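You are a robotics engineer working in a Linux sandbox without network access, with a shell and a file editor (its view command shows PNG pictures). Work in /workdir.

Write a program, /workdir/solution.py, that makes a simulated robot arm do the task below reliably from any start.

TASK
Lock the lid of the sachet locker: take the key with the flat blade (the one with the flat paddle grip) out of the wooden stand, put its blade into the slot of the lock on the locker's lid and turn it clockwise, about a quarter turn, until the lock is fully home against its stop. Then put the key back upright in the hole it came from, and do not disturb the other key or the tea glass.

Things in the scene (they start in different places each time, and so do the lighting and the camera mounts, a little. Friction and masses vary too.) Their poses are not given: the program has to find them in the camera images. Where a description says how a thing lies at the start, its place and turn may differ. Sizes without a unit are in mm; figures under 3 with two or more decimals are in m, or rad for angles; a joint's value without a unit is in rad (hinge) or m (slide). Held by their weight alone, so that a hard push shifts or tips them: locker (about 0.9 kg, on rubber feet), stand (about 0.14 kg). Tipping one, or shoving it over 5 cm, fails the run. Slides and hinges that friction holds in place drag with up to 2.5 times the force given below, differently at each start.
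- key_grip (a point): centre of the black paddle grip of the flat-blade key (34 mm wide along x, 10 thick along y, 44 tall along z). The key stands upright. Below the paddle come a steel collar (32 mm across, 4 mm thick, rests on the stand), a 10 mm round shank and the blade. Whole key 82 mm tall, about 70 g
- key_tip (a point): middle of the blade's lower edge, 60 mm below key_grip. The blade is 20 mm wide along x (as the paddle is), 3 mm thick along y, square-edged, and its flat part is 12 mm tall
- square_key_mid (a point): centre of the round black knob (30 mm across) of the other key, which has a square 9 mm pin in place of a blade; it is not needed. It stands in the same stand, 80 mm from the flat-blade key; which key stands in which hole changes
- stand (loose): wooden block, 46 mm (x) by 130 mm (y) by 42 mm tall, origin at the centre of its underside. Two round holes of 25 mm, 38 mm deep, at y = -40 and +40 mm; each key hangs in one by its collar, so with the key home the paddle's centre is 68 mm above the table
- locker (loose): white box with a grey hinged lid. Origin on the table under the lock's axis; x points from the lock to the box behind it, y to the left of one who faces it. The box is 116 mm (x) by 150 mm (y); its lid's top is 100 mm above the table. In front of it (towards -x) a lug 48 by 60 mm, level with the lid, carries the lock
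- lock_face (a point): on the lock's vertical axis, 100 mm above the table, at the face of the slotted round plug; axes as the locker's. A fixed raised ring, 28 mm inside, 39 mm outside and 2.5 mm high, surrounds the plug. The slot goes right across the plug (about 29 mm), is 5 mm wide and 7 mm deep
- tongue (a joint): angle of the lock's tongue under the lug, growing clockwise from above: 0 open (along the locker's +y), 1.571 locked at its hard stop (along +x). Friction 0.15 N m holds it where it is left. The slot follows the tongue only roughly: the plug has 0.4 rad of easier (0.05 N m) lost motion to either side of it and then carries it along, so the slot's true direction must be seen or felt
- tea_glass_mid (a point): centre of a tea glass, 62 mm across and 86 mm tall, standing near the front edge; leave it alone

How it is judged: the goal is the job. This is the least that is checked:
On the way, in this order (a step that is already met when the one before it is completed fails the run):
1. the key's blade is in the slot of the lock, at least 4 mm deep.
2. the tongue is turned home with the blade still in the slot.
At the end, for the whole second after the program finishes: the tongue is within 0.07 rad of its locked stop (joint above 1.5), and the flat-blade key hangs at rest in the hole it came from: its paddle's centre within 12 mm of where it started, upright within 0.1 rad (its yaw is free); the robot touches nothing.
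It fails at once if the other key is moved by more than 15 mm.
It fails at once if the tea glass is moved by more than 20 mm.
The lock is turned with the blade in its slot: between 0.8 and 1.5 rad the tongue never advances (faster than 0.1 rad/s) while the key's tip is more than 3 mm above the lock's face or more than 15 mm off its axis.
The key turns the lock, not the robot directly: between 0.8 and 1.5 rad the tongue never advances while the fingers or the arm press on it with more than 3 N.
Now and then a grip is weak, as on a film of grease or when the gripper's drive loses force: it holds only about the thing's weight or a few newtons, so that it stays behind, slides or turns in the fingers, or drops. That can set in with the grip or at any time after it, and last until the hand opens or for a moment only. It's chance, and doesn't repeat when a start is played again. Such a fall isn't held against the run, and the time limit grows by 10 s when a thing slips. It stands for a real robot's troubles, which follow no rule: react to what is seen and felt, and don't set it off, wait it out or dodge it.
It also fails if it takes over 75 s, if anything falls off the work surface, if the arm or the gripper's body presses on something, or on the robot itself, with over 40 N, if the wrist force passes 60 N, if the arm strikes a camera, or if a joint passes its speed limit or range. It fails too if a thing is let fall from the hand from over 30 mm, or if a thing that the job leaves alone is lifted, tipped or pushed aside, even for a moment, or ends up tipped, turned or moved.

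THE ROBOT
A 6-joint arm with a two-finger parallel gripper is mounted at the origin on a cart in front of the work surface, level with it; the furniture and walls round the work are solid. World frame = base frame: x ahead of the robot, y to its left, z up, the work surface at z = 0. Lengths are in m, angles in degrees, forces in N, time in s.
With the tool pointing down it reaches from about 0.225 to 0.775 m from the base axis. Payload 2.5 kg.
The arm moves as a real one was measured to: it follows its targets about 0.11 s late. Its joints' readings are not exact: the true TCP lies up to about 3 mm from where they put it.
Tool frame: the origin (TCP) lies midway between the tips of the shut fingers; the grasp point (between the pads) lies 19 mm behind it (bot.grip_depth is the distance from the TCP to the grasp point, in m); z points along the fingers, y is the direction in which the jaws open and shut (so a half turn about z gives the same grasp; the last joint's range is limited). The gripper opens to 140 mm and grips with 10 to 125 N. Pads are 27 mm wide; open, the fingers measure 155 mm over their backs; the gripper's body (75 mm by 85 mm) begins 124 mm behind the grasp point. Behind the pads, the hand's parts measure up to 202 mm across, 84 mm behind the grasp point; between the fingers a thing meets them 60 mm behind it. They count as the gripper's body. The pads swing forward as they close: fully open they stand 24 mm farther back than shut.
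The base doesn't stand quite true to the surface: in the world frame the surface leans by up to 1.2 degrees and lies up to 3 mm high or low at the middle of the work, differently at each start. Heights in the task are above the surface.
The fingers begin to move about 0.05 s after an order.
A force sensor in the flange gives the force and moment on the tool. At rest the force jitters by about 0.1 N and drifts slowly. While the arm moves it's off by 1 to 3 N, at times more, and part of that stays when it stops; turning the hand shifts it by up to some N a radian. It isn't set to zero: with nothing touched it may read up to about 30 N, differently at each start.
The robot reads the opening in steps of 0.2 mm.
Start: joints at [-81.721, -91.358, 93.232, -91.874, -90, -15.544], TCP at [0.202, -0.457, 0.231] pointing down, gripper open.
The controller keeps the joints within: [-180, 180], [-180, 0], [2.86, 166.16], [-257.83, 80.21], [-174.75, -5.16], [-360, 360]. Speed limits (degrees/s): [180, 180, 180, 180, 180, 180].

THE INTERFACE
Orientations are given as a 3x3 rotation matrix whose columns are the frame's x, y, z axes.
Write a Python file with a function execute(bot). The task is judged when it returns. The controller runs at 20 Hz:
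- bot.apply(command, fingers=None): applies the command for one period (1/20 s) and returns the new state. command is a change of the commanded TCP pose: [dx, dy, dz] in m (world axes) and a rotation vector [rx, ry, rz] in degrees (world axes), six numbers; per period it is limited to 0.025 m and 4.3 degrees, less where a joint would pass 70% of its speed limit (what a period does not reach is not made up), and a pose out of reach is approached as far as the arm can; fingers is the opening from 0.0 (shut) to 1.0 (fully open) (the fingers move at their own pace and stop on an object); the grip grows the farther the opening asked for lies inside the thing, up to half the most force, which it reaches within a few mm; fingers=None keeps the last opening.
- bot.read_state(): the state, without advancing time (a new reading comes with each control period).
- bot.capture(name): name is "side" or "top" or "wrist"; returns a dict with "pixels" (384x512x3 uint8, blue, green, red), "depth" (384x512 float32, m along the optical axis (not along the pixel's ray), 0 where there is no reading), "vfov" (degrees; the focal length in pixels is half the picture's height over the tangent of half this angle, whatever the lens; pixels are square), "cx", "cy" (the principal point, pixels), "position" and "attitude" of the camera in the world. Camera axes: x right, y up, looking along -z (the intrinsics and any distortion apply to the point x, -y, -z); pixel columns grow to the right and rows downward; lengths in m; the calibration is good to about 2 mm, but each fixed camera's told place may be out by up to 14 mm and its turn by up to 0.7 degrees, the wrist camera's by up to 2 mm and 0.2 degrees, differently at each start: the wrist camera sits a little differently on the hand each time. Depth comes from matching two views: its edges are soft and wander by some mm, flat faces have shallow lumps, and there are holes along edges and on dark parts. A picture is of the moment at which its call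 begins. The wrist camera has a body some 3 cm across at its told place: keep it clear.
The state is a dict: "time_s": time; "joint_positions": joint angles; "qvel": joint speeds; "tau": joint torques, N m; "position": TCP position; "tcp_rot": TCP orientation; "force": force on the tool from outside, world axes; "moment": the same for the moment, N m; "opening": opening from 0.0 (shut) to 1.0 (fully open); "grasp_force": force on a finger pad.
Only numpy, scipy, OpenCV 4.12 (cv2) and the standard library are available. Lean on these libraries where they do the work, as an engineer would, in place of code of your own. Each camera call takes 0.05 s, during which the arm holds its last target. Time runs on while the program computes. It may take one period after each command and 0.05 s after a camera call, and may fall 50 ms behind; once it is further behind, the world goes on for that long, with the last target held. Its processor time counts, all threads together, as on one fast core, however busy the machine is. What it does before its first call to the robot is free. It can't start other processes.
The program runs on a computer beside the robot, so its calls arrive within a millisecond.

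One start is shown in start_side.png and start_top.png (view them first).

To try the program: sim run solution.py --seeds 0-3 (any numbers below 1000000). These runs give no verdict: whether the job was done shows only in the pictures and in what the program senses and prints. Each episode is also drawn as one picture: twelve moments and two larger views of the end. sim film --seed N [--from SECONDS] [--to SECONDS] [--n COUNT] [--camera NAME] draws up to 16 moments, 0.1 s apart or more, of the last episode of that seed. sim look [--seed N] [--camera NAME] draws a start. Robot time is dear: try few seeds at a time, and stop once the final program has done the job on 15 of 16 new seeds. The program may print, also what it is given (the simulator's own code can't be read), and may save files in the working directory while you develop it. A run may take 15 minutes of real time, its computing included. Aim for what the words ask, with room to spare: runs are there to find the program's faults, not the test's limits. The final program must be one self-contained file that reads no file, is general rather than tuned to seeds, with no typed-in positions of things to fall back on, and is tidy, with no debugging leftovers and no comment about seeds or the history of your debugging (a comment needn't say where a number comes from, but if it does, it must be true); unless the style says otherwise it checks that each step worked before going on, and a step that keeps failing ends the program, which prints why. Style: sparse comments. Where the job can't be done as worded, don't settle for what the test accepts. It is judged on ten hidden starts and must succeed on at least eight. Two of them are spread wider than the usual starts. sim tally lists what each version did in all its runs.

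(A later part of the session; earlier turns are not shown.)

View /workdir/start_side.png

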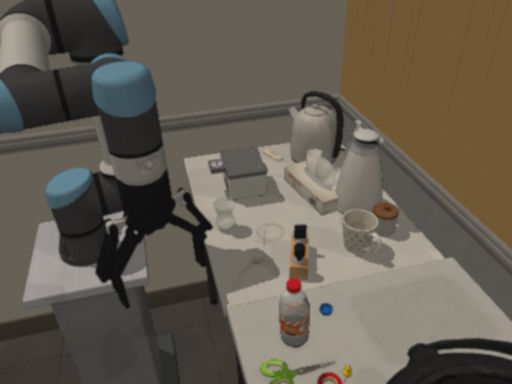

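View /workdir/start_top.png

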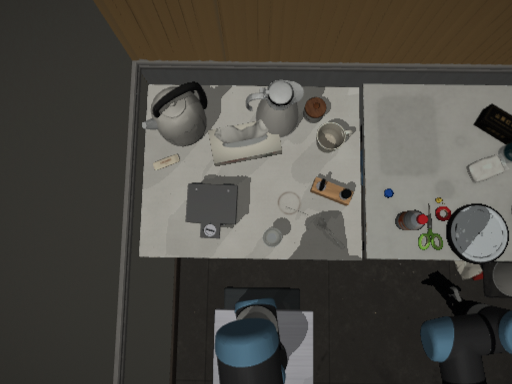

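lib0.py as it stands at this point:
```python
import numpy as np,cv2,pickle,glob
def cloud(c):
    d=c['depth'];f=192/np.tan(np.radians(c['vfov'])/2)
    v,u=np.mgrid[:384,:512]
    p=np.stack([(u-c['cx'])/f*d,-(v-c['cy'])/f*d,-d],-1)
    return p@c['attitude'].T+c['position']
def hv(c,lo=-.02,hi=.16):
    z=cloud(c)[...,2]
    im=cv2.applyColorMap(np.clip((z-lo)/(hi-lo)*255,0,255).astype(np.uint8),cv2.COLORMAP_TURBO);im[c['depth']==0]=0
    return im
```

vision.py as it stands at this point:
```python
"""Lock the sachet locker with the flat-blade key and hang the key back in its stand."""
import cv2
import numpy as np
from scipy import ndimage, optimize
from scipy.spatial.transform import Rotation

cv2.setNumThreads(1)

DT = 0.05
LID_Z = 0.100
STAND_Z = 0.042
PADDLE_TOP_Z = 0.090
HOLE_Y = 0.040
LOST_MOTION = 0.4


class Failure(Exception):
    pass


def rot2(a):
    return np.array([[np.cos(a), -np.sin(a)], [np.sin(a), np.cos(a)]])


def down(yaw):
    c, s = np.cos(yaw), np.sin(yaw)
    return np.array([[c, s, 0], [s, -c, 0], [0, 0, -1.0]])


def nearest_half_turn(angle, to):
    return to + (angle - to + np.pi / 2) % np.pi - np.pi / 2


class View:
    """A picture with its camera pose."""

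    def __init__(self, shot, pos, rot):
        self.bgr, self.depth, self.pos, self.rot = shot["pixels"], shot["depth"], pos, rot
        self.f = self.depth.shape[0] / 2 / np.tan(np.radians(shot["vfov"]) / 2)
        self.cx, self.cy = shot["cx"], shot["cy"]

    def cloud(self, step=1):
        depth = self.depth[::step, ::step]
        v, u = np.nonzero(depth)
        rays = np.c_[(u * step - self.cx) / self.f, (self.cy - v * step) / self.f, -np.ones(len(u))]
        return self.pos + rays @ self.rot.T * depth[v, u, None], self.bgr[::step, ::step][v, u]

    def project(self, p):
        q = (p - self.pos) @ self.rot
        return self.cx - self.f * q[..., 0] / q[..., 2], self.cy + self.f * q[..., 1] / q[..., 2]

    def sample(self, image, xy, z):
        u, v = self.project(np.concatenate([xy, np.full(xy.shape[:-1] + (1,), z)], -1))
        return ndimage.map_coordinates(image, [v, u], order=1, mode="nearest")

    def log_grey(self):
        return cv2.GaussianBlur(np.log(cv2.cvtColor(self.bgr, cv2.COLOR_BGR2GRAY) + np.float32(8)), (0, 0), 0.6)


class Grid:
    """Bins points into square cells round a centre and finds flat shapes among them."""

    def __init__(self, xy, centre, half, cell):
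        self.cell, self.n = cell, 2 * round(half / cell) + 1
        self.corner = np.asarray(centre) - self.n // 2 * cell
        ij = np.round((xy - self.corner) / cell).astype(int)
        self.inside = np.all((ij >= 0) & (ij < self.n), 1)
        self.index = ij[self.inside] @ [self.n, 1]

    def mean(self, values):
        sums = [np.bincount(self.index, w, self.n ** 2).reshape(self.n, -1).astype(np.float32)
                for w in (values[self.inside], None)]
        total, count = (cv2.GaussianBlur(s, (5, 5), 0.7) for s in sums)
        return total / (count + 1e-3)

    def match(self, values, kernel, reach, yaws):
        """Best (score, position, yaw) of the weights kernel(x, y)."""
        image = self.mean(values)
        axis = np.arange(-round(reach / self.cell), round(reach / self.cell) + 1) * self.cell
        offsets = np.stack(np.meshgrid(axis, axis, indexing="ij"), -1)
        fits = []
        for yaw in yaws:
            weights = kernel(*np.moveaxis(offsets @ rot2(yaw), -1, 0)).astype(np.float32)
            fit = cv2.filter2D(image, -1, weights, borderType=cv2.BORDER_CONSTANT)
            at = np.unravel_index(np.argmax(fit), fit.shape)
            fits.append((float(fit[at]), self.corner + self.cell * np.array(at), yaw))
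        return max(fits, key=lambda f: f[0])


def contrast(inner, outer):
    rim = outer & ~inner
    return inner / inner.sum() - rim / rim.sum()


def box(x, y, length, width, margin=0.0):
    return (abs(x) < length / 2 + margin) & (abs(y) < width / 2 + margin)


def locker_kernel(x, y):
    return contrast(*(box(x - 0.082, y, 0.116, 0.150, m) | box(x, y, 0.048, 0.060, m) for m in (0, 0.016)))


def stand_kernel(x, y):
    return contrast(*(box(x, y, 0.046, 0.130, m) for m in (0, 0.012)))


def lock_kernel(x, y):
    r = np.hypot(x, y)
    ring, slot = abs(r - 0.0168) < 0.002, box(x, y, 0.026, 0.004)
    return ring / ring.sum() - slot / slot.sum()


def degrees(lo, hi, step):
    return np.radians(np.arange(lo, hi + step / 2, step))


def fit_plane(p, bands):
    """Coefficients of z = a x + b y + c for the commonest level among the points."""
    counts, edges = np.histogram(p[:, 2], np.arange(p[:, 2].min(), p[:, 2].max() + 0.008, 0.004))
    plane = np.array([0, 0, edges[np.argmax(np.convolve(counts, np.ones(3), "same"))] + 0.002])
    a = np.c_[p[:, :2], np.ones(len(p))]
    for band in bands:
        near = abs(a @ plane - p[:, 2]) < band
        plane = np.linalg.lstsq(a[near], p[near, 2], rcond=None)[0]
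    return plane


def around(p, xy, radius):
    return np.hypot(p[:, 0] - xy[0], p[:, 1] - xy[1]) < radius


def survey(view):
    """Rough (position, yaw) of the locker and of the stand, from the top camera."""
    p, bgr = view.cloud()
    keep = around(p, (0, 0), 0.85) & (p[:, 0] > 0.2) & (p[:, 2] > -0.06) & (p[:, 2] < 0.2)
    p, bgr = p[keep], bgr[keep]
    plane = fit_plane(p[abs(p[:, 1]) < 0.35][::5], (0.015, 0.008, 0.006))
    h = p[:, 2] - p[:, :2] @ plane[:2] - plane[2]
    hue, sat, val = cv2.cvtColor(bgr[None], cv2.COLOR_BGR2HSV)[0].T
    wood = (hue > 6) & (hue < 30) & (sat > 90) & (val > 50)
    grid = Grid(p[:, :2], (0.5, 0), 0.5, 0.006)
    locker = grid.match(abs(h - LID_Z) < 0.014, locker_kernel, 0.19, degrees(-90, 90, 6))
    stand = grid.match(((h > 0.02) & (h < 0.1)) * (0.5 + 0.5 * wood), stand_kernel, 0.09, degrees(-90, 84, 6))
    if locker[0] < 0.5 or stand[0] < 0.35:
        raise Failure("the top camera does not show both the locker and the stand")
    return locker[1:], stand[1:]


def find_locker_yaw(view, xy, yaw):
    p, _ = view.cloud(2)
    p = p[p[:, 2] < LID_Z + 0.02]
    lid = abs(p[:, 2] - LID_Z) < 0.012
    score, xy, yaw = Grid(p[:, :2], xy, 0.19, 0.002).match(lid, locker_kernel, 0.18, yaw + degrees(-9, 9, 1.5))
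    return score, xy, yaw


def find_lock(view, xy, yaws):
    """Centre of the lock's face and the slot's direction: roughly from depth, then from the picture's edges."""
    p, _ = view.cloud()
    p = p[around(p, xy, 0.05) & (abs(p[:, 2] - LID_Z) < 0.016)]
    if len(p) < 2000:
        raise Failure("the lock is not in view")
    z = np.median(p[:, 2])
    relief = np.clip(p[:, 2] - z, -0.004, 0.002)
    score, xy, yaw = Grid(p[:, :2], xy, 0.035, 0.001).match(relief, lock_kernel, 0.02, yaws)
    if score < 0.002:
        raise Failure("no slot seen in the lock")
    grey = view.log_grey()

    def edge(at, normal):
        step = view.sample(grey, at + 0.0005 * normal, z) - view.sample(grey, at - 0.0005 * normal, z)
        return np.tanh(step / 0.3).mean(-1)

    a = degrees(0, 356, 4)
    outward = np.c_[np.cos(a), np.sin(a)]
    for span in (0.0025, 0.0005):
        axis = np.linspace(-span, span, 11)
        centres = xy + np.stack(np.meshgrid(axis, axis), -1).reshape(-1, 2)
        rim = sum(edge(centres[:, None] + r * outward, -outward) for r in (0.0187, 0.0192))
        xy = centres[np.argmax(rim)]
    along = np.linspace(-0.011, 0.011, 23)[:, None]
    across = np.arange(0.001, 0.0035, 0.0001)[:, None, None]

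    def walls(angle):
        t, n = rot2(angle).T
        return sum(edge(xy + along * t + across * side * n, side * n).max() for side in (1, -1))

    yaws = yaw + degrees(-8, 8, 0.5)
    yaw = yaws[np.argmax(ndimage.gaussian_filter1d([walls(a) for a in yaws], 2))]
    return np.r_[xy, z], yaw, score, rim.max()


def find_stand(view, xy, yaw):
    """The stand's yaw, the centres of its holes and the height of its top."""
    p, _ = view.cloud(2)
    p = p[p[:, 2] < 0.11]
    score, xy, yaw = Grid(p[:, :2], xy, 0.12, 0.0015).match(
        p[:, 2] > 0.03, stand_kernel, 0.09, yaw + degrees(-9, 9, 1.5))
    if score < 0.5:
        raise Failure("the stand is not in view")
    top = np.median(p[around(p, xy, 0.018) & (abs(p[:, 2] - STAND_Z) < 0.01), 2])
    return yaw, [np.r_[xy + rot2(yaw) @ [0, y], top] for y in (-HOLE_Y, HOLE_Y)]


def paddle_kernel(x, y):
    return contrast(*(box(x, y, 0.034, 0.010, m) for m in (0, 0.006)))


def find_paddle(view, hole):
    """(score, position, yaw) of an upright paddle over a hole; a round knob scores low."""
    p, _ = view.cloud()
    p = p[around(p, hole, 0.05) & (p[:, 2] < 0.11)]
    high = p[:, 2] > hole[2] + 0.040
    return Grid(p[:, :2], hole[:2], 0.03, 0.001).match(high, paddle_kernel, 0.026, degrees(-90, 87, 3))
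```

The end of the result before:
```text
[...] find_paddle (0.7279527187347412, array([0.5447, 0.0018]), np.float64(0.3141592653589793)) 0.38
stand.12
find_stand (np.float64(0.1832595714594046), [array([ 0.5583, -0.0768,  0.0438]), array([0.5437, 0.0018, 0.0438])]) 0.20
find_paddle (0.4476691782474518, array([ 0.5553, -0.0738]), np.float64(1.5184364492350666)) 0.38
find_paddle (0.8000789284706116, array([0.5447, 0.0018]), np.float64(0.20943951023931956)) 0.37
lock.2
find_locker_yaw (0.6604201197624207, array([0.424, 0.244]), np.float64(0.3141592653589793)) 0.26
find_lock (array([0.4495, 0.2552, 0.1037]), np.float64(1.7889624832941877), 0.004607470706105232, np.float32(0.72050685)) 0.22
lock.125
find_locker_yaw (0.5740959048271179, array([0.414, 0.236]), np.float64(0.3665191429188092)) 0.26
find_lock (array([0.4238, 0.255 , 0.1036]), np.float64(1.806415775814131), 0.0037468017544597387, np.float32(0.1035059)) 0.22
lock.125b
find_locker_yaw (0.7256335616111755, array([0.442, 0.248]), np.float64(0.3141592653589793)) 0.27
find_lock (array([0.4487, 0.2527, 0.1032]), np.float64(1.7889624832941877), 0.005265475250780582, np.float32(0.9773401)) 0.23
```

```bash
cd /workdir; python3 - <<'E'
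s=open('vision.py').read()
a=s.index('def find_locker_yaw');b=s.index('def find_lock(')
s=s[:a]+'''def find_locker_yaw(view, lock, yaw):
    p, _ = view.cloud(2)
    p = p[around(p, lock, 0.2) & (p[:, 2] < LID_Z + 0.02)]
    lid = p[:, 2] > lock[2] - 0.015
    yaws = yaw + degrees(-15, 15, 0.5)
    agreement = [np.mean(on_lid(*((p[:, :2] - lock[:2]) @ rot2(a)).T) == lid) for a in yaws]
    return yaws[np.argmax(ndimage.gaussian_filter1d(agreement, 2))]


'''+s[b:]
s=s.replace('''def locker_kernel(x, y):
    return contrast(*(box(x - 0.082, y, 0.116, 0.150, m) | box(x, y, 0.048, 0.060, m) for m in (0, 0.016)))
''','''def on_lid(x, y, margin=0.0):
    return box(x - 0.080, y, 0.120, 0.154, margin) | box(x, y, 0.048, 0.060, margin)


def locker_kernel(x, y):
    return contrast(on_lid(x, y), on_lid(x, y, 0.016))
''')
s=s.replace("around(p, xy, 0.05) & (abs(p[:, 2] - LID_Z)","around(p, xy, 0.07) & (abs(p[:, 2] - LID_Z)").replace("Grid(p[:, :2], xy, 0.035, 0.001)","Grid(p[:, :2], xy, 0.06, 0.001)")
s=s.replace("return np.r_[xy, z], yaw, score, rim.max()","return np.r_[xy, z], yaw")
open('vision.py','w').write(s)
E
cat > motion.py <<'E'


class Arm:
    """Moves and senses in a work frame whose plane z = 0 is the table once it has been levelled."""

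    def __init__(self, bot):
        self.bot = bot
        self.state = bot.read_state()
        self.axes, self.origin = np.eye(3), np.zeros(3)
        self.p, self.r = self.state["position"].copy(), self.state["tcp_rot"].copy()
        self.yaw = np.arctan2(self.r[1, 0], self.r[0, 0])
        self.mount_error = np.zeros(3)
        self.zero = np.zeros(6)

    def level(self, plane):
        normal = np.r_[-plane[:2], 1] / np.linalg.norm(np.r_[plane[:2], 1])
        self.axes = Rotation.from_rotvec(np.cross([0, 0, 1], normal)).as_matrix()
        self.origin = np.array([0, 0, plane[2]])
        self.p, self.r = (self.p - self.origin) @ self.axes, self.axes.T @ self.r

    def look(self, camera="wrist"):
        shot = self.bot.capture(camera)
        pos = (shot["position"] - self.origin) @ self.axes
        if camera == "wrist":
            pos = pos + self.r @ self.mount_error
        return View(shot, pos, self.axes.T @ shot["attitude"])

    @property
    def tcp(self):
        return (self.state["position"] - self.origin) @ self.axes

    @property
    def gap(self):
        return self.state["opening"] * 0.140

    @property
    def wrench(self):
        """Force and moment in the tool's axes, less the reading at the last tare."""
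        return (np.array([self.state["force"], self.state["moment"]]) @ self.state["tcp_rot"]).ravel() - self.zero

    def tare(self):
        readings = []
        for _ in range(4):
            self.step()
            readings.append(self.wrench)
        self.zero = self.zero + np.mean(readings, 0)

    def step(self, p=None, r=None, gap=None):
        p = self.p if p is None else np.array(p)
        r = self.r if r is None else r
        turn = Rotation.from_matrix(r @ self.r.T).as_rotvec(degrees=True)
        command = np.r_[self.axes @ (p - self.p), self.axes @ turn]
        self.state = self.bot.apply(command, None if gap is None else gap / 0.140)
        self.p, self.r = p, r

    def wait(self, seconds, gap=None):
        for _ in range(round(seconds / DT)):
            self.step(gap=gap)

    def move(self, p, yaw=None, speed=0.35, gap=None):
        p0, yaw0 = self.p, self.yaw
        yaw = yaw0 if yaw is None else yaw
        lean = Rotation.from_matrix(self.r @ down(yaw0).T).as_rotvec()
        path = np.asarray(p) - p0
        length = np.linalg.norm(path)
        seconds = max(1.5 * length / speed, 1.5 * abs(yaw - yaw0) / 1.4, np.sqrt(6 * length / 1.2), 0.1)
        n = int(np.ceil(seconds / DT))
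        for k in np.arange(1, n + 1) / n:
            k = k * k * (3 - 2 * k)
            self.yaw = yaw0 + k * (yaw - yaw0)
            self.step(p0 + k * path, Rotation.from_rotvec((1 - k) * lean).as_matrix() @ down(self.yaw), gap)
E
cat > job0.py <<'E'

def execute(bot):
    np.set_printoptions(precision=4,suppress=True)
    arm=Arm(bot)
    (lxy,lyaw),(sxy,syaw)=survey(arm.look('top'))
    arm.move(arm.p+[0,0,.02],gap=.08)
    arm.move(np.r_[sxy-[.04,0],.2],0);arm.wait(.25)
    p,_=arm.look().cloud(3)
    arm.level(fit_plane(p[(abs(p[:,2])<.03)&around(p,sxy,.2)],(.006,.003,.002)))
    arm.move(np.r_[lxy-[.02,0],.15],0);arm.wait(.3)
    lock,slot=find_lock(arm.look(),lxy,degrees(0,174,6));print(lock,slot)
    slot=nearest_half_turn(slot,lyaw+np.pi/2)
    seen=[]
    for yaw in (lyaw-.4,slot):
        arm.move(lock+[0,0,.04],yaw);arm.wait(.3)
        v=arm.look();c,s=find_lock(v,lock[:2],slot+degrees(-6,6,3));seen.append((c,arm.r));print(c,s,find_locker_yaw(v,c,lyaw))
    (c0,r0),(c1,r1)=seen
    e=np.linalg.solve((r1-r0)[:2,:2],(c0-c1)[:2]);arm.mount_error=np.r_[e,0];lock=c1+r1@arm.mount_error;slot=s
    lyaw=find_locker_yaw(arm.look(),lock,lyaw)
    print('e',e,lock,slot,lyaw)
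    arm.move(np.r_[sxy-[.04,0],.14],syaw);arm.wait(.3)
    v=arm.look();syaw,H=find_stand(v,sxy,syaw)
    F=[find_paddle(v,h) for h in H];k=int(F[1][0]>F[0][0]);hole=H[k];_,kxy,kyaw=F[k];print(H,F)
    arm.move(np.r_[kxy,.115],kyaw,gap=.045);arm.wait(.3)
    _,kxy,ky2=find_paddle(arm.look(),hole);print(kxy,ky2)
    g=np.r_[kxy,hole[2]+.016]
    arm.move(g,speed=.12);arm.wait(.2);arm.tare();arm.look();arm.wait(.8,gap=0)
    print('grip',arm.gap,arm.state['grasp_force'],arm.wrench);arm.look()
    arm.move(g+[0,0,.05],speed=.1);arm.wait(.2);arm.look();print(arm.wrench)
    arm.move(g+[0,0,.12])
    arm.move(lock+[0,0,.075],slot);arm.wait(.2);arm.look()
    arm.move(lock+[0,0,.055]);arm.wait(.3);arm.tare();arm.look()
    while arm.p[2]>lock[2]+.040 and arm.wrench[2]>-3:
        arm.step(arm.p-[0,0,.0004]);print('ins',arm.tcp[2]-lock[2],arm.wrench)
    arm.wait(.2);print(arm.wrench)
    arm.move(arm.tcp*[0,0,1]+arm.p*[1,1,0]+[0,0,.001]);arm.wait(.2);arm.look()
    if arm.tcp[2]<lock[2]+.047:
      while arm.yaw>lyaw-.65 and abs(arm.wrench[5])<.7:
        arm.yaw-=.03 if arm.yaw>lyaw-.3 else .008
        arm.step(r=down(arm.yaw));print('turn %.3f %.4f'%(arm.yaw-lyaw,arm.gap),arm.wrench)
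      arm.move(arm.p,arm.yaw+.15);arm.wait(.2);print(arm.wrench)
    arm.move(lock+[0,0,.075],speed=.1)
    arm.move(lock+[0,0,.075]-arm.r@[.045,0,0]);arm.wait(.3);v=arm.look();c,s=find_lock(v,lock[:2],degrees(0,174,6));print(c,s-np.pi,find_locker_yaw(v,c,lyaw))
    arm.move(g+[0,0,.12]-down(kyaw)@[.045,0,0],kyaw);arm.wait(.3);arm.look()
    arm.move(g+[0,0,.045]);arm.wait(.3);arm.tare();arm.look()
    while arm.p[2]>g[2] and arm.wrench[2]>-3:
        arm.step(arm.p-[0,0,.001])
    print(arm.p-g,arm.wrench)
    arm.wait(.5,gap=.045);arm.move(g+[0,0,.08]);arm.wait(.3);arm.look()
E
cat > wrap.py <<'E'


_execute = execute
def execute(bot):
    import pickle, time
    class B:
        grip_depth = bot.grip_depth
        log = []; shots = []
        def read_state(s): return bot.read_state()
        def apply(s, c, f=None):
            st = bot.apply(c, f); s.log.append((np.array(c), f, st)); return st
        def capture(s, n):
            st = bot.read_state(); c = bot.capture(n); s.shots.append((n, st, c)); return c
    b = B()
    try: _execute(b)
    finally:
        name = 'd/r_%d.pkl' % (time.time() * 1000 % 1e9)
        print('LOG', name)
        pickle.dump((b.log, b.shots), open(name, 'wb'))
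E
cat vision.py motion.py job0.py wrap.py > e2.py; sim run e2.py --seeds 2
```

```text
seed 2: ran (35.31 s, 0.96 s of it while the program computed)
  peaks (forces smoothed over 0.04 s; joint_speed as a share of its limit): {'wrist_N': 8.41, 'joint_speed': 0.44}
  printed:
    [0.4524 0.2471 0.1017] 1.1082840750163994
    [0.4527 0.2483 0.1016] 1.1170107212763714 -0.20943951023931956
    [0.4536 0.2461 0.1017] 1.1082840750163996 -0.19198621771937627
    e [ 0.0016 -0.0002] [0.4541 0.2476 0.1017] 1.1082840750163996 -0.19198621771937627
    [array([ 0.5207, -0.1259,  0.042 ]), array([ 0.5393, -0.0481,  0.042 ])] [(0.8020387291908264, array([ 0.5217, -0.1269]), np.float64(-0.47123889803846897)), (0.4958217740058899, array([ 0.5343, -0.0411]), np.float64(0.05235987755982989))]
    [ 0.5207 -0.1259] -0.4188790204786391
    grip 0.007802000000000001 62.46777892112732 [ 0.0836 -0.0215 -2.5016  0.0268  0.0254 -0.0015]
    [-0.064  -0.415   1.2609  0.0031 -0.001   0.0028]
    ins 0.054926861939276456 [ 0.0671  0.1142 -0.0655  0.002   0.004  -0.0025]
    ins 0.054793169536669906 [ 0.1603  0.1009 -0.1997 -0.0005  0.0065 -0.0051]
    ins 0.05451696207661891 [ 0.3887 -0.1286 -0.4809 -0.0025 -0.0053 -0.0043]
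    ins 0.05414693710533802 [ 0.423  -0.4652 -0.4607 -0.004  -0.0098 -0.0119]
    ins 0.05375513259219844 [ 0.6469  0.0376 -0.157  -0.0076 -0.0009 -0.0123]
    ins 0.05337272482328337 [ 0.4764 -0.4164 -0.6699 -0.008   0.0046 -0.0146]
    ins 0.05297425172501799 [-0.1019 -0.5949 -0.1273 -0.007  -0.0016 -0.0097]
    ins 0.05257108553988393 [ 0.3688 -0.7327 -0.9106 -0.0128  0.0009 -0.0046]
    ins 0.0521704953359525 [ 0.5598 -0.7658  0.108  -0.0021 -0.0135 -0.0212]
    ins 0.05177205735926141 [ 0.6229 -0.5547  0.2205 -0.0059 -0.0059 -0.0126]
    ins 0.051377537427016784 [ 0.1013 -0.8139  0.2208  0.0005  0.0007 -0.0129]
    ins 0.05096388968872445 [ 0.3723 -0.0488  0.0223  0.0009  0.0025 -0.0085]
    ins 0.05057886631104891 [ 0.1841 -0.2549  0.2533  0.0058 -0.0032 -0.0044]
    ins 0.050165622957689726 [ 0.4411 -0.0961  0.1306 -0.0033 -0.0019 -0.0095]
    ins 0.049774586524836434 [ 0.6395 -0.2137 -0.0354  0.0013  0.0014 -0.0156]
    ins 0.04936742018018886 [ 0.7111 -0.2087 -0.182   0.0018 -0.0052 -0.0065]
    ins 0.048976637589512984 [ 0.5203 -0.6825 -0.0462 -0.0017  0.0045 -0.0229]
    ins 0.04856963303196185 [ 0.9912 -0.6356  0.183  -0.0106 -0.009  -0.015 ]
    ins 0.04816832096692031 [ 0.5388 -0.5937  0.4526 -0.0008  0.0011 -0.0103]
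    ins 0.047766043301282396 [ 0.0568 -0.614  -0.047   0.0059  0.0075 -0.009 ]
    ins 0.04737195216332282 [ 0.2337 -0.6974  0.1982 -0.0072 -0.0009 -0.0044]
    ins 0.04696967808308014 [ 0.2978 -0.8286  0.0687  0.0008 -0.0075 -0.0107]
    ins 0.04657470226403809 [ 0.3082 -0.5015  0.3955  0.0063 -0.006  -0.0126]
    ins 0.04616776858711388 [ 0.2491 -0.4974 -0.0136  0.0035  0.0036 -0.0075]
    ins 0.04577751150546089 [ 0.6981 -0.1672 -0.2348 -0.0023  0.0014 -0.0175]
    ins 0.04537795697612154 [ 0.1388 -0.0285  0.1687  0.0043 -0.0019 -0.0106]
    ins 0.04498423862976586 [ 0.1442 -0.1235  0.5526  0.0043  0.0057 -0.0025]
    ins 0.04458244808745654 [ 0.701   0.2226  0.1498  0.0005  0.0044 -0.0086]
    ins 0.04417005301001703 [ 0.4599 -0.0097  0.3182  0.0059 -0.0002 -0.0094]
    ins 0.04377422941266498 [ 0.387  -0.714   0.5791 -0.0023 -0.009  -0.0131]
    ins 0.04336808575705106 [-0.1921 -0.9998  0.0986 -0.0046  0.0048 -0.0088]
    ins 0.04301675515305631 [-0.5312 -1.1097 -4.1349  0.2643 -0.1603 -0.0097]
    [-0.8457 -1.7742 -8.8248  0.4642 -0.4067 -0.0043]
    turn 1.270 0.0078 [-0.0951 -0.7268  1.1195  0.0102  0.     -0.006 ]
    turn 1.240 0.0078 [-0.0669 -0.4485  0.0645  0.0053 -0.0014  0.0006]
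    turn 1.210 0.0078 [-0.4508 -0.3964  0.9463  0.0084  0.005  -0.0004]
    turn 1.180 0.0078 [-0.5818 -0.1594  0.1547  0.0037 -0.0039  0.0047]
    turn 1.150 0.0078 [ 0.2886  0.1033  0.1631  0.0499  0.0006 -0.011 ]
    turn 1.120 0.0078 [-0.7618 -0.4311  0.6954  0.155   0.0227 -0.0512]
    turn 1.090 0.0078 [-0.1892 -0.1155  1.119   0.1344  0.0072 -0.0681]
    turn 1.060 0.0078 [ 0.4053 -0.0662  0.566   0.1317  0.0106 -0.0616]
    turn 1.030 0.0078 [ 0.2684  0.484   0.0662  0.1073  0.0126 -0.0622]
    turn 1.000 0.0078 [ 0.1625  0.3592  0.5659  0.1083  0.021  -0.0606]
    turn 0.970 0.0078 [ 0.3953  0.6856  0.1045  0.0968  0.0169 -0.0655]
    turn 0.940 0.0078 [-0.2682  0.2698  0.0711  0.0956  0.0273 -0.0508]
    turn 0.910 0.0078 [-0.6893  1.3994  0.6118  0.0952  0.0312 -0.0656]
    turn 0.880 0.0078 [ 0.4087  0.6693 -0.1466  0.0738  0.0265 -0.0693]
    turn 0.850 0.0078 [ 0.1101  1.6617  0.1403  0.0728  0.0266 -0.0703]
    turn 0.820 0.0078 [ 1.2761  0.7224 -0.0031  0.0635  0.0318 -0.0652]
    turn 0.790 0.0078 [ 0.3956  0.3885  0.2679  0.0559  0.0353 -0.0717]
    turn 0.760 0.0078 [-0.2642  1.3161 -0.1707  0.0549  0.031  -0.0606]
    turn 0.730 0.0078 [-0.7094  1.3519 -0.0613  0.051   0.0495 -0.0495]
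    turn 0.700 0.0078 [ 0.0393  0.8014  0.1561  0.0403  0.0388 -0.0566]
    turn 0.670 0.0078 [ 0.0892  1.3548  0.4306  0.0363  0.0419 -0.0581]
    turn 0.640 0.0078 [ 0.4387  1.5166  0.4345  0.0314  0.053  -0.0647]
    turn 0.610 0.0078 [ 0.0495  1.8547  0.7057  0.0598  0.0152 -0.1695]
    turn 0.580 0.0078 [ 0.7322  1.7542  0.6265  0.0436 -0.0147 -0.2226]
    turn 0.550 0.0078 [-0.458   2.1812  0.0806  0.0243  0.0024 -0.21  ]
    turn 0.520 0.0078 [ 0.2762  2.3681  0.4798  0.0202  0.0036 -0.2224]
    turn 0.490 0.0078 [-0.0088  2.7971  0.643   0.0261  0.0084 -0.2175]
    turn 0.460 0.0078 [ 0.1656  2.5502  0.3514  0.0213  0.0158 -0.22  ]
    turn 0.430 0.0078 [-0.0494  2.2411 -0.6795  0.0059  0.0057 -0.2307]
    turn 0.400 0.0078 [-0.4298  3.0143 -0.4132  0.0142  0.0303 -0.2162]
    turn 0.370 0.0078 [ 0.3586  3.1265  0.4217  0.0134  0.0309 -0.2206]
    turn 0.340 0.0078 [ 1.1366  3.4778  0.6602  0.0109  0.038  -0.2278]
    turn 0.310 0.0078 [ 0.7782  4.1534  0.4866  0.0164  0.0408 -0.2223]
    turn 0.280 0.0078 [ 1.2182  3.9723  0.0768  0.0066  0.0361 -0.2257]
    turn 0.250 0.0078 [ 0.275   3.9282 -0.0151 -0.0002  0.0505 -0.2192]
    turn 0.220 0.0078 [ 1.3423  4.6237  0.3841 -0.0011  0.0513 -0.2385]
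    turn 0.190 0.0078 [ 1.746   4.1954  0.323   0.01    0.047  -0.2409]
    turn 0.160 0.0078 [ 1.2451  3.1304 -0.2999 -0.0182  0.0742 -0.2397]
    turn 0.130 0.0078 [ 0.5633  3.5219 -0.0258 -0.0237  0.0709 -0.2227]
    turn 0.100 0.0078 [ 2.1114  3.3597  0.2522 -0.015   0.0734 -0.2474]
    turn 0.070 0.0078 [ 1.4506  3.8721  0.0215 -0.0224  0.0717 -0.2409]
    turn 0.040 0.0078 [ 1.1688  4.1213  0.8148 -0.0038  0.0867 -0.2352]
    turn 0.010 0.0078 [ 1.9791  4.3097  0.2912 -0.0163  0.0917 -0.2453]
    turn -0.020 0.0078 [ 1.532   4.7341  0.5246 -0.0027  0.0864 -0.2388]
    turn -0.050 0.0078 [ 1.4468  4.8453  0.9808 -0.0081  0.0993 -0.2355]
    turn -0.080 0.0078 [ 1.7939  4.1267  1.1726 -0.0059  0.1086 -0.2543]
    turn -0.110 0.0078 [ 2.0781  4.8951  0.9489 -0.0116  0.1194 -0.2442]
    turn -0.140 0.0078 [ 2.0136  4.5653  0.4273 -0.012   0.1216 -0.2409]
    turn -0.170 0.0078 [ 1.9172  4.2975  0.7299 -0.0111  0.1247 -0.2502]
    turn -0.200 0.0078 [ 2.3033  4.1283  0.0552 -0.0339  0.0858 -0.2525]
    turn -0.230 0.0078 [ 1.7342  5.1444  0.1059 -0.0234  0.0971 -0.248 ]
    turn -0.260 0.0078 [ 2.3561  4.019  -0.2328 -0.0315  0.1084 -0.2447]
    turn -0.290 0.0078 [ 2.7481  3.9345  0.5172  0.1403  0.0839 -0.259 ]
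    turn -0.320 0.0078 [ 2.4551  3.9609 -0.0245  0.1273  0.0903 -0.2609]
    turn -0.328 0.0078 [ 2.0439  4.3502  0.7221  0.1402  0.0861 -0.2454]
    turn -0.336 0.0078 [ 2.487   3.9225 -0.1217  0.1315  0.0918 -0.2494]
    turn -0.344 0.0078 [ 2.2792  4.2983  0.2987  0.1316  0.0893 -0.2506]
    turn -0.352 0.0078 [ 2.479   4.8415  0.1257  0.1282  0.0935 -0.2441]
    turn -0.360 0.0078 [ 2.7972  4.6977  0.2451  0.1357  0.0912 -0.2461]
    turn -0.368 0.0078 [ 2.6995  3.9957  0.2535  0.1294  0.089  -0.2427]
    turn -0.376 0.0078 [ 2.7865  4.0796  0.2959  0.1314  0.0852 -0.2426]
    turn -0.384 0.0078 [ 2.5755  4.3654  0.2198  0.1429  0.0974 -0.243 ]
    turn -0.392 0.0078 [ 2.2268  3.8033 -0.3252  0.1315  0.0951 -0.2399]
    turn -0.400 0.0078 [ 2.421   4.3797  0.2778  0.1335  0.105  -0.2457]
    turn -0.408 0.0078 [ 2.8952  4.9501  0.3388  0.1366  0.0922 -0.2431]
    turn -0.416 0.0078 [ 2.6421  4.7286  0.1059  0.1394  0.0972 -0.2535]
    turn -0.424 0.0078 [ 3.2423  4.6162  0.0425  0.1337  0.0997 -0.2401]
    turn -0.432 0.0078 [ 3.1485  4.1458  0.3353  0.1358  0.0891 -0.2502]
    turn -0.440 0.0078 [ 2.8307  4.4197  0.4778  0.1453  0.0904 -0.2494]
    turn -0.448 0.0078 [ 2.8516  4.8031  0.0123  0.1354  0.0944 -0.25  ]
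    turn -0.456 0.0078 [ 2.6509  4.7169 -0.0613  0.1381  0.0883 -0.2464]
    turn -0.464 0.0078 [ 3.1915  4.8156 -0.1893  0.1358  0.1005 -0.257 ]
    turn -0.472 0.0078 [ 3.8087  4.3594 -0.357   0.126   0.0946 -0.2656]
    turn -0.480 0.0078 [ 3.1679  4.6173 -0.3902  0.1333  0.0921 -0.257 ]
    turn -0.488 0.0078 [ 3.1321  4.2862  0.6213  0.1318  0.0929 -0.2564]
    turn -0.496 0.0078 [ 3.3571  3.9014  0.2841  0.1292  0.1039 -0.2567]
    turn -0.504 0.0078 [ 3.3846  4.2505  0.3225  0.1287  0.0953 -0.2556]
    turn -0.512 0.0078 [ 3.5344  3.9842  0.2915  0.1316  0.0944 -0.2496]
    turn -0.520 0.0078 [ 3.6167  3.7583  0.31    0.1297  0.091  -0.2589]
    turn -0.528 0.0078 [ 3.6543  3.7179  0.049   0.1236  0.0909 -0.2637]
    turn -0.536 0.0078 [ 3.4931  4.0405  0.7703  0.135   0.1012 -0.2573]
    turn -0.544 0.0078 [ 3.888   4.697   0.6566  0.1429  0.0966 -0.257 ]
    turn -0.552 0.0078 [ 3.9835  4.5153  0.4023  0.1327  0.0895 -0.2705]
    turn -0.560 0.0078 [ 3.8262  4.9396  0.3604  0.1448  0.0933 -0.2563]
    turn -0.568 0.0078 [ 4.0538  4.4518  0.3973  0.1346  0.0989 -0.2604]
    turn -0.576 0.0078 [ 3.5471  4.5108  0.6372  0.1394  0.1036 -0.2651]
    turn -0.584 0.0078 [ 3.9932  4.3601 -0.0207  0.1252  0.084  -0.2623]
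    turn -0.592 0.0078 [ 4.1566  4.3648  0.2571  0.13    0.0986 -0.266 ]
    turn -0.600 0.0078 [ 4.5573  4.895   0.255   0.2052  0.0611 -0.303 ]
    turn -0.608 0.0078 [ 3.6689  4.2341  0.752   0.3754 -0.0903 -0.3132]
    turn -0.616 0.0078 [ 2.7193  3.7951  0.7795  0.502  -0.1876 -0.3287]
    turn -0.624 0.0078 [ 2.7079  3.7289  0.8837  0.6011 -0.2434 -0.3394]
    turn -0.632 0.0078 [ 3.2815  3.4674  0.427   0.6666 -0.3607 -0.3611]
    turn -0.640 0.0078 [ 3.0845  3.018   0.9971  0.6863 -0.4071 -0.3677]
    turn -0.648 0.0078 [ 2.7214  2.9181  0.7877  0.6777 -0.4265 -0.3563]
    turn -0.656 0.0078 [ 2.6545  2.9332  0.9548  0.6776 -0.4174 -0.3519]
    [ 2.9594  4.8601  0.429   0.0427  0.0109 -0.0474]
    [0.4541 0.2483 0.1016] -0.6544984694978737 -0.22689280275926285
    [ 0.  0. -0.] [-0.1771 -0.3791 -0.0019  0.0003 -0.0042  0.0105]
    LOG d/r_219030692.pkl
seed 2 drawn, picture: /workdir/pics/film_9_2.png
1 run
```

View /workdir/pics/film_9_2.png

```bash
cd /workdir; cat > show.py <<'E'
import sys
from lib0 import *
log,sh=pickle.load(open(sys.argv[1],'rb'))
sh=[s for s in sh if s[0]=='wrist']
ims=[]
for i,(n,s,c) in enumerate(sh):
    if len(sys.argv)>2 and not int(sys.argv[2])<=i<=int(sys.argv[3]):continue
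    im=cv2.resize(c['pixels'][90:290,200:400],None,fx=2,fy=2,interpolation=cv2.INTER_CUBIC)
    im=(255*(im/255)**.6).astype(np.uint8)
    cv2.putText(im,'%d %.1f'%(i,s['time_s']),(5,20),0,.6,(0,0,255),2);ims.append(im)
while len(ims)%4:ims.append(ims[0]*0)
cv2.imwrite('m.png',np.vstack([np.hstack(ims[i:i+4]) for i in range(0,len(ims),4)]))
E
python3 show.py d/r_219030692.pkl
```

View /workdir/m.png

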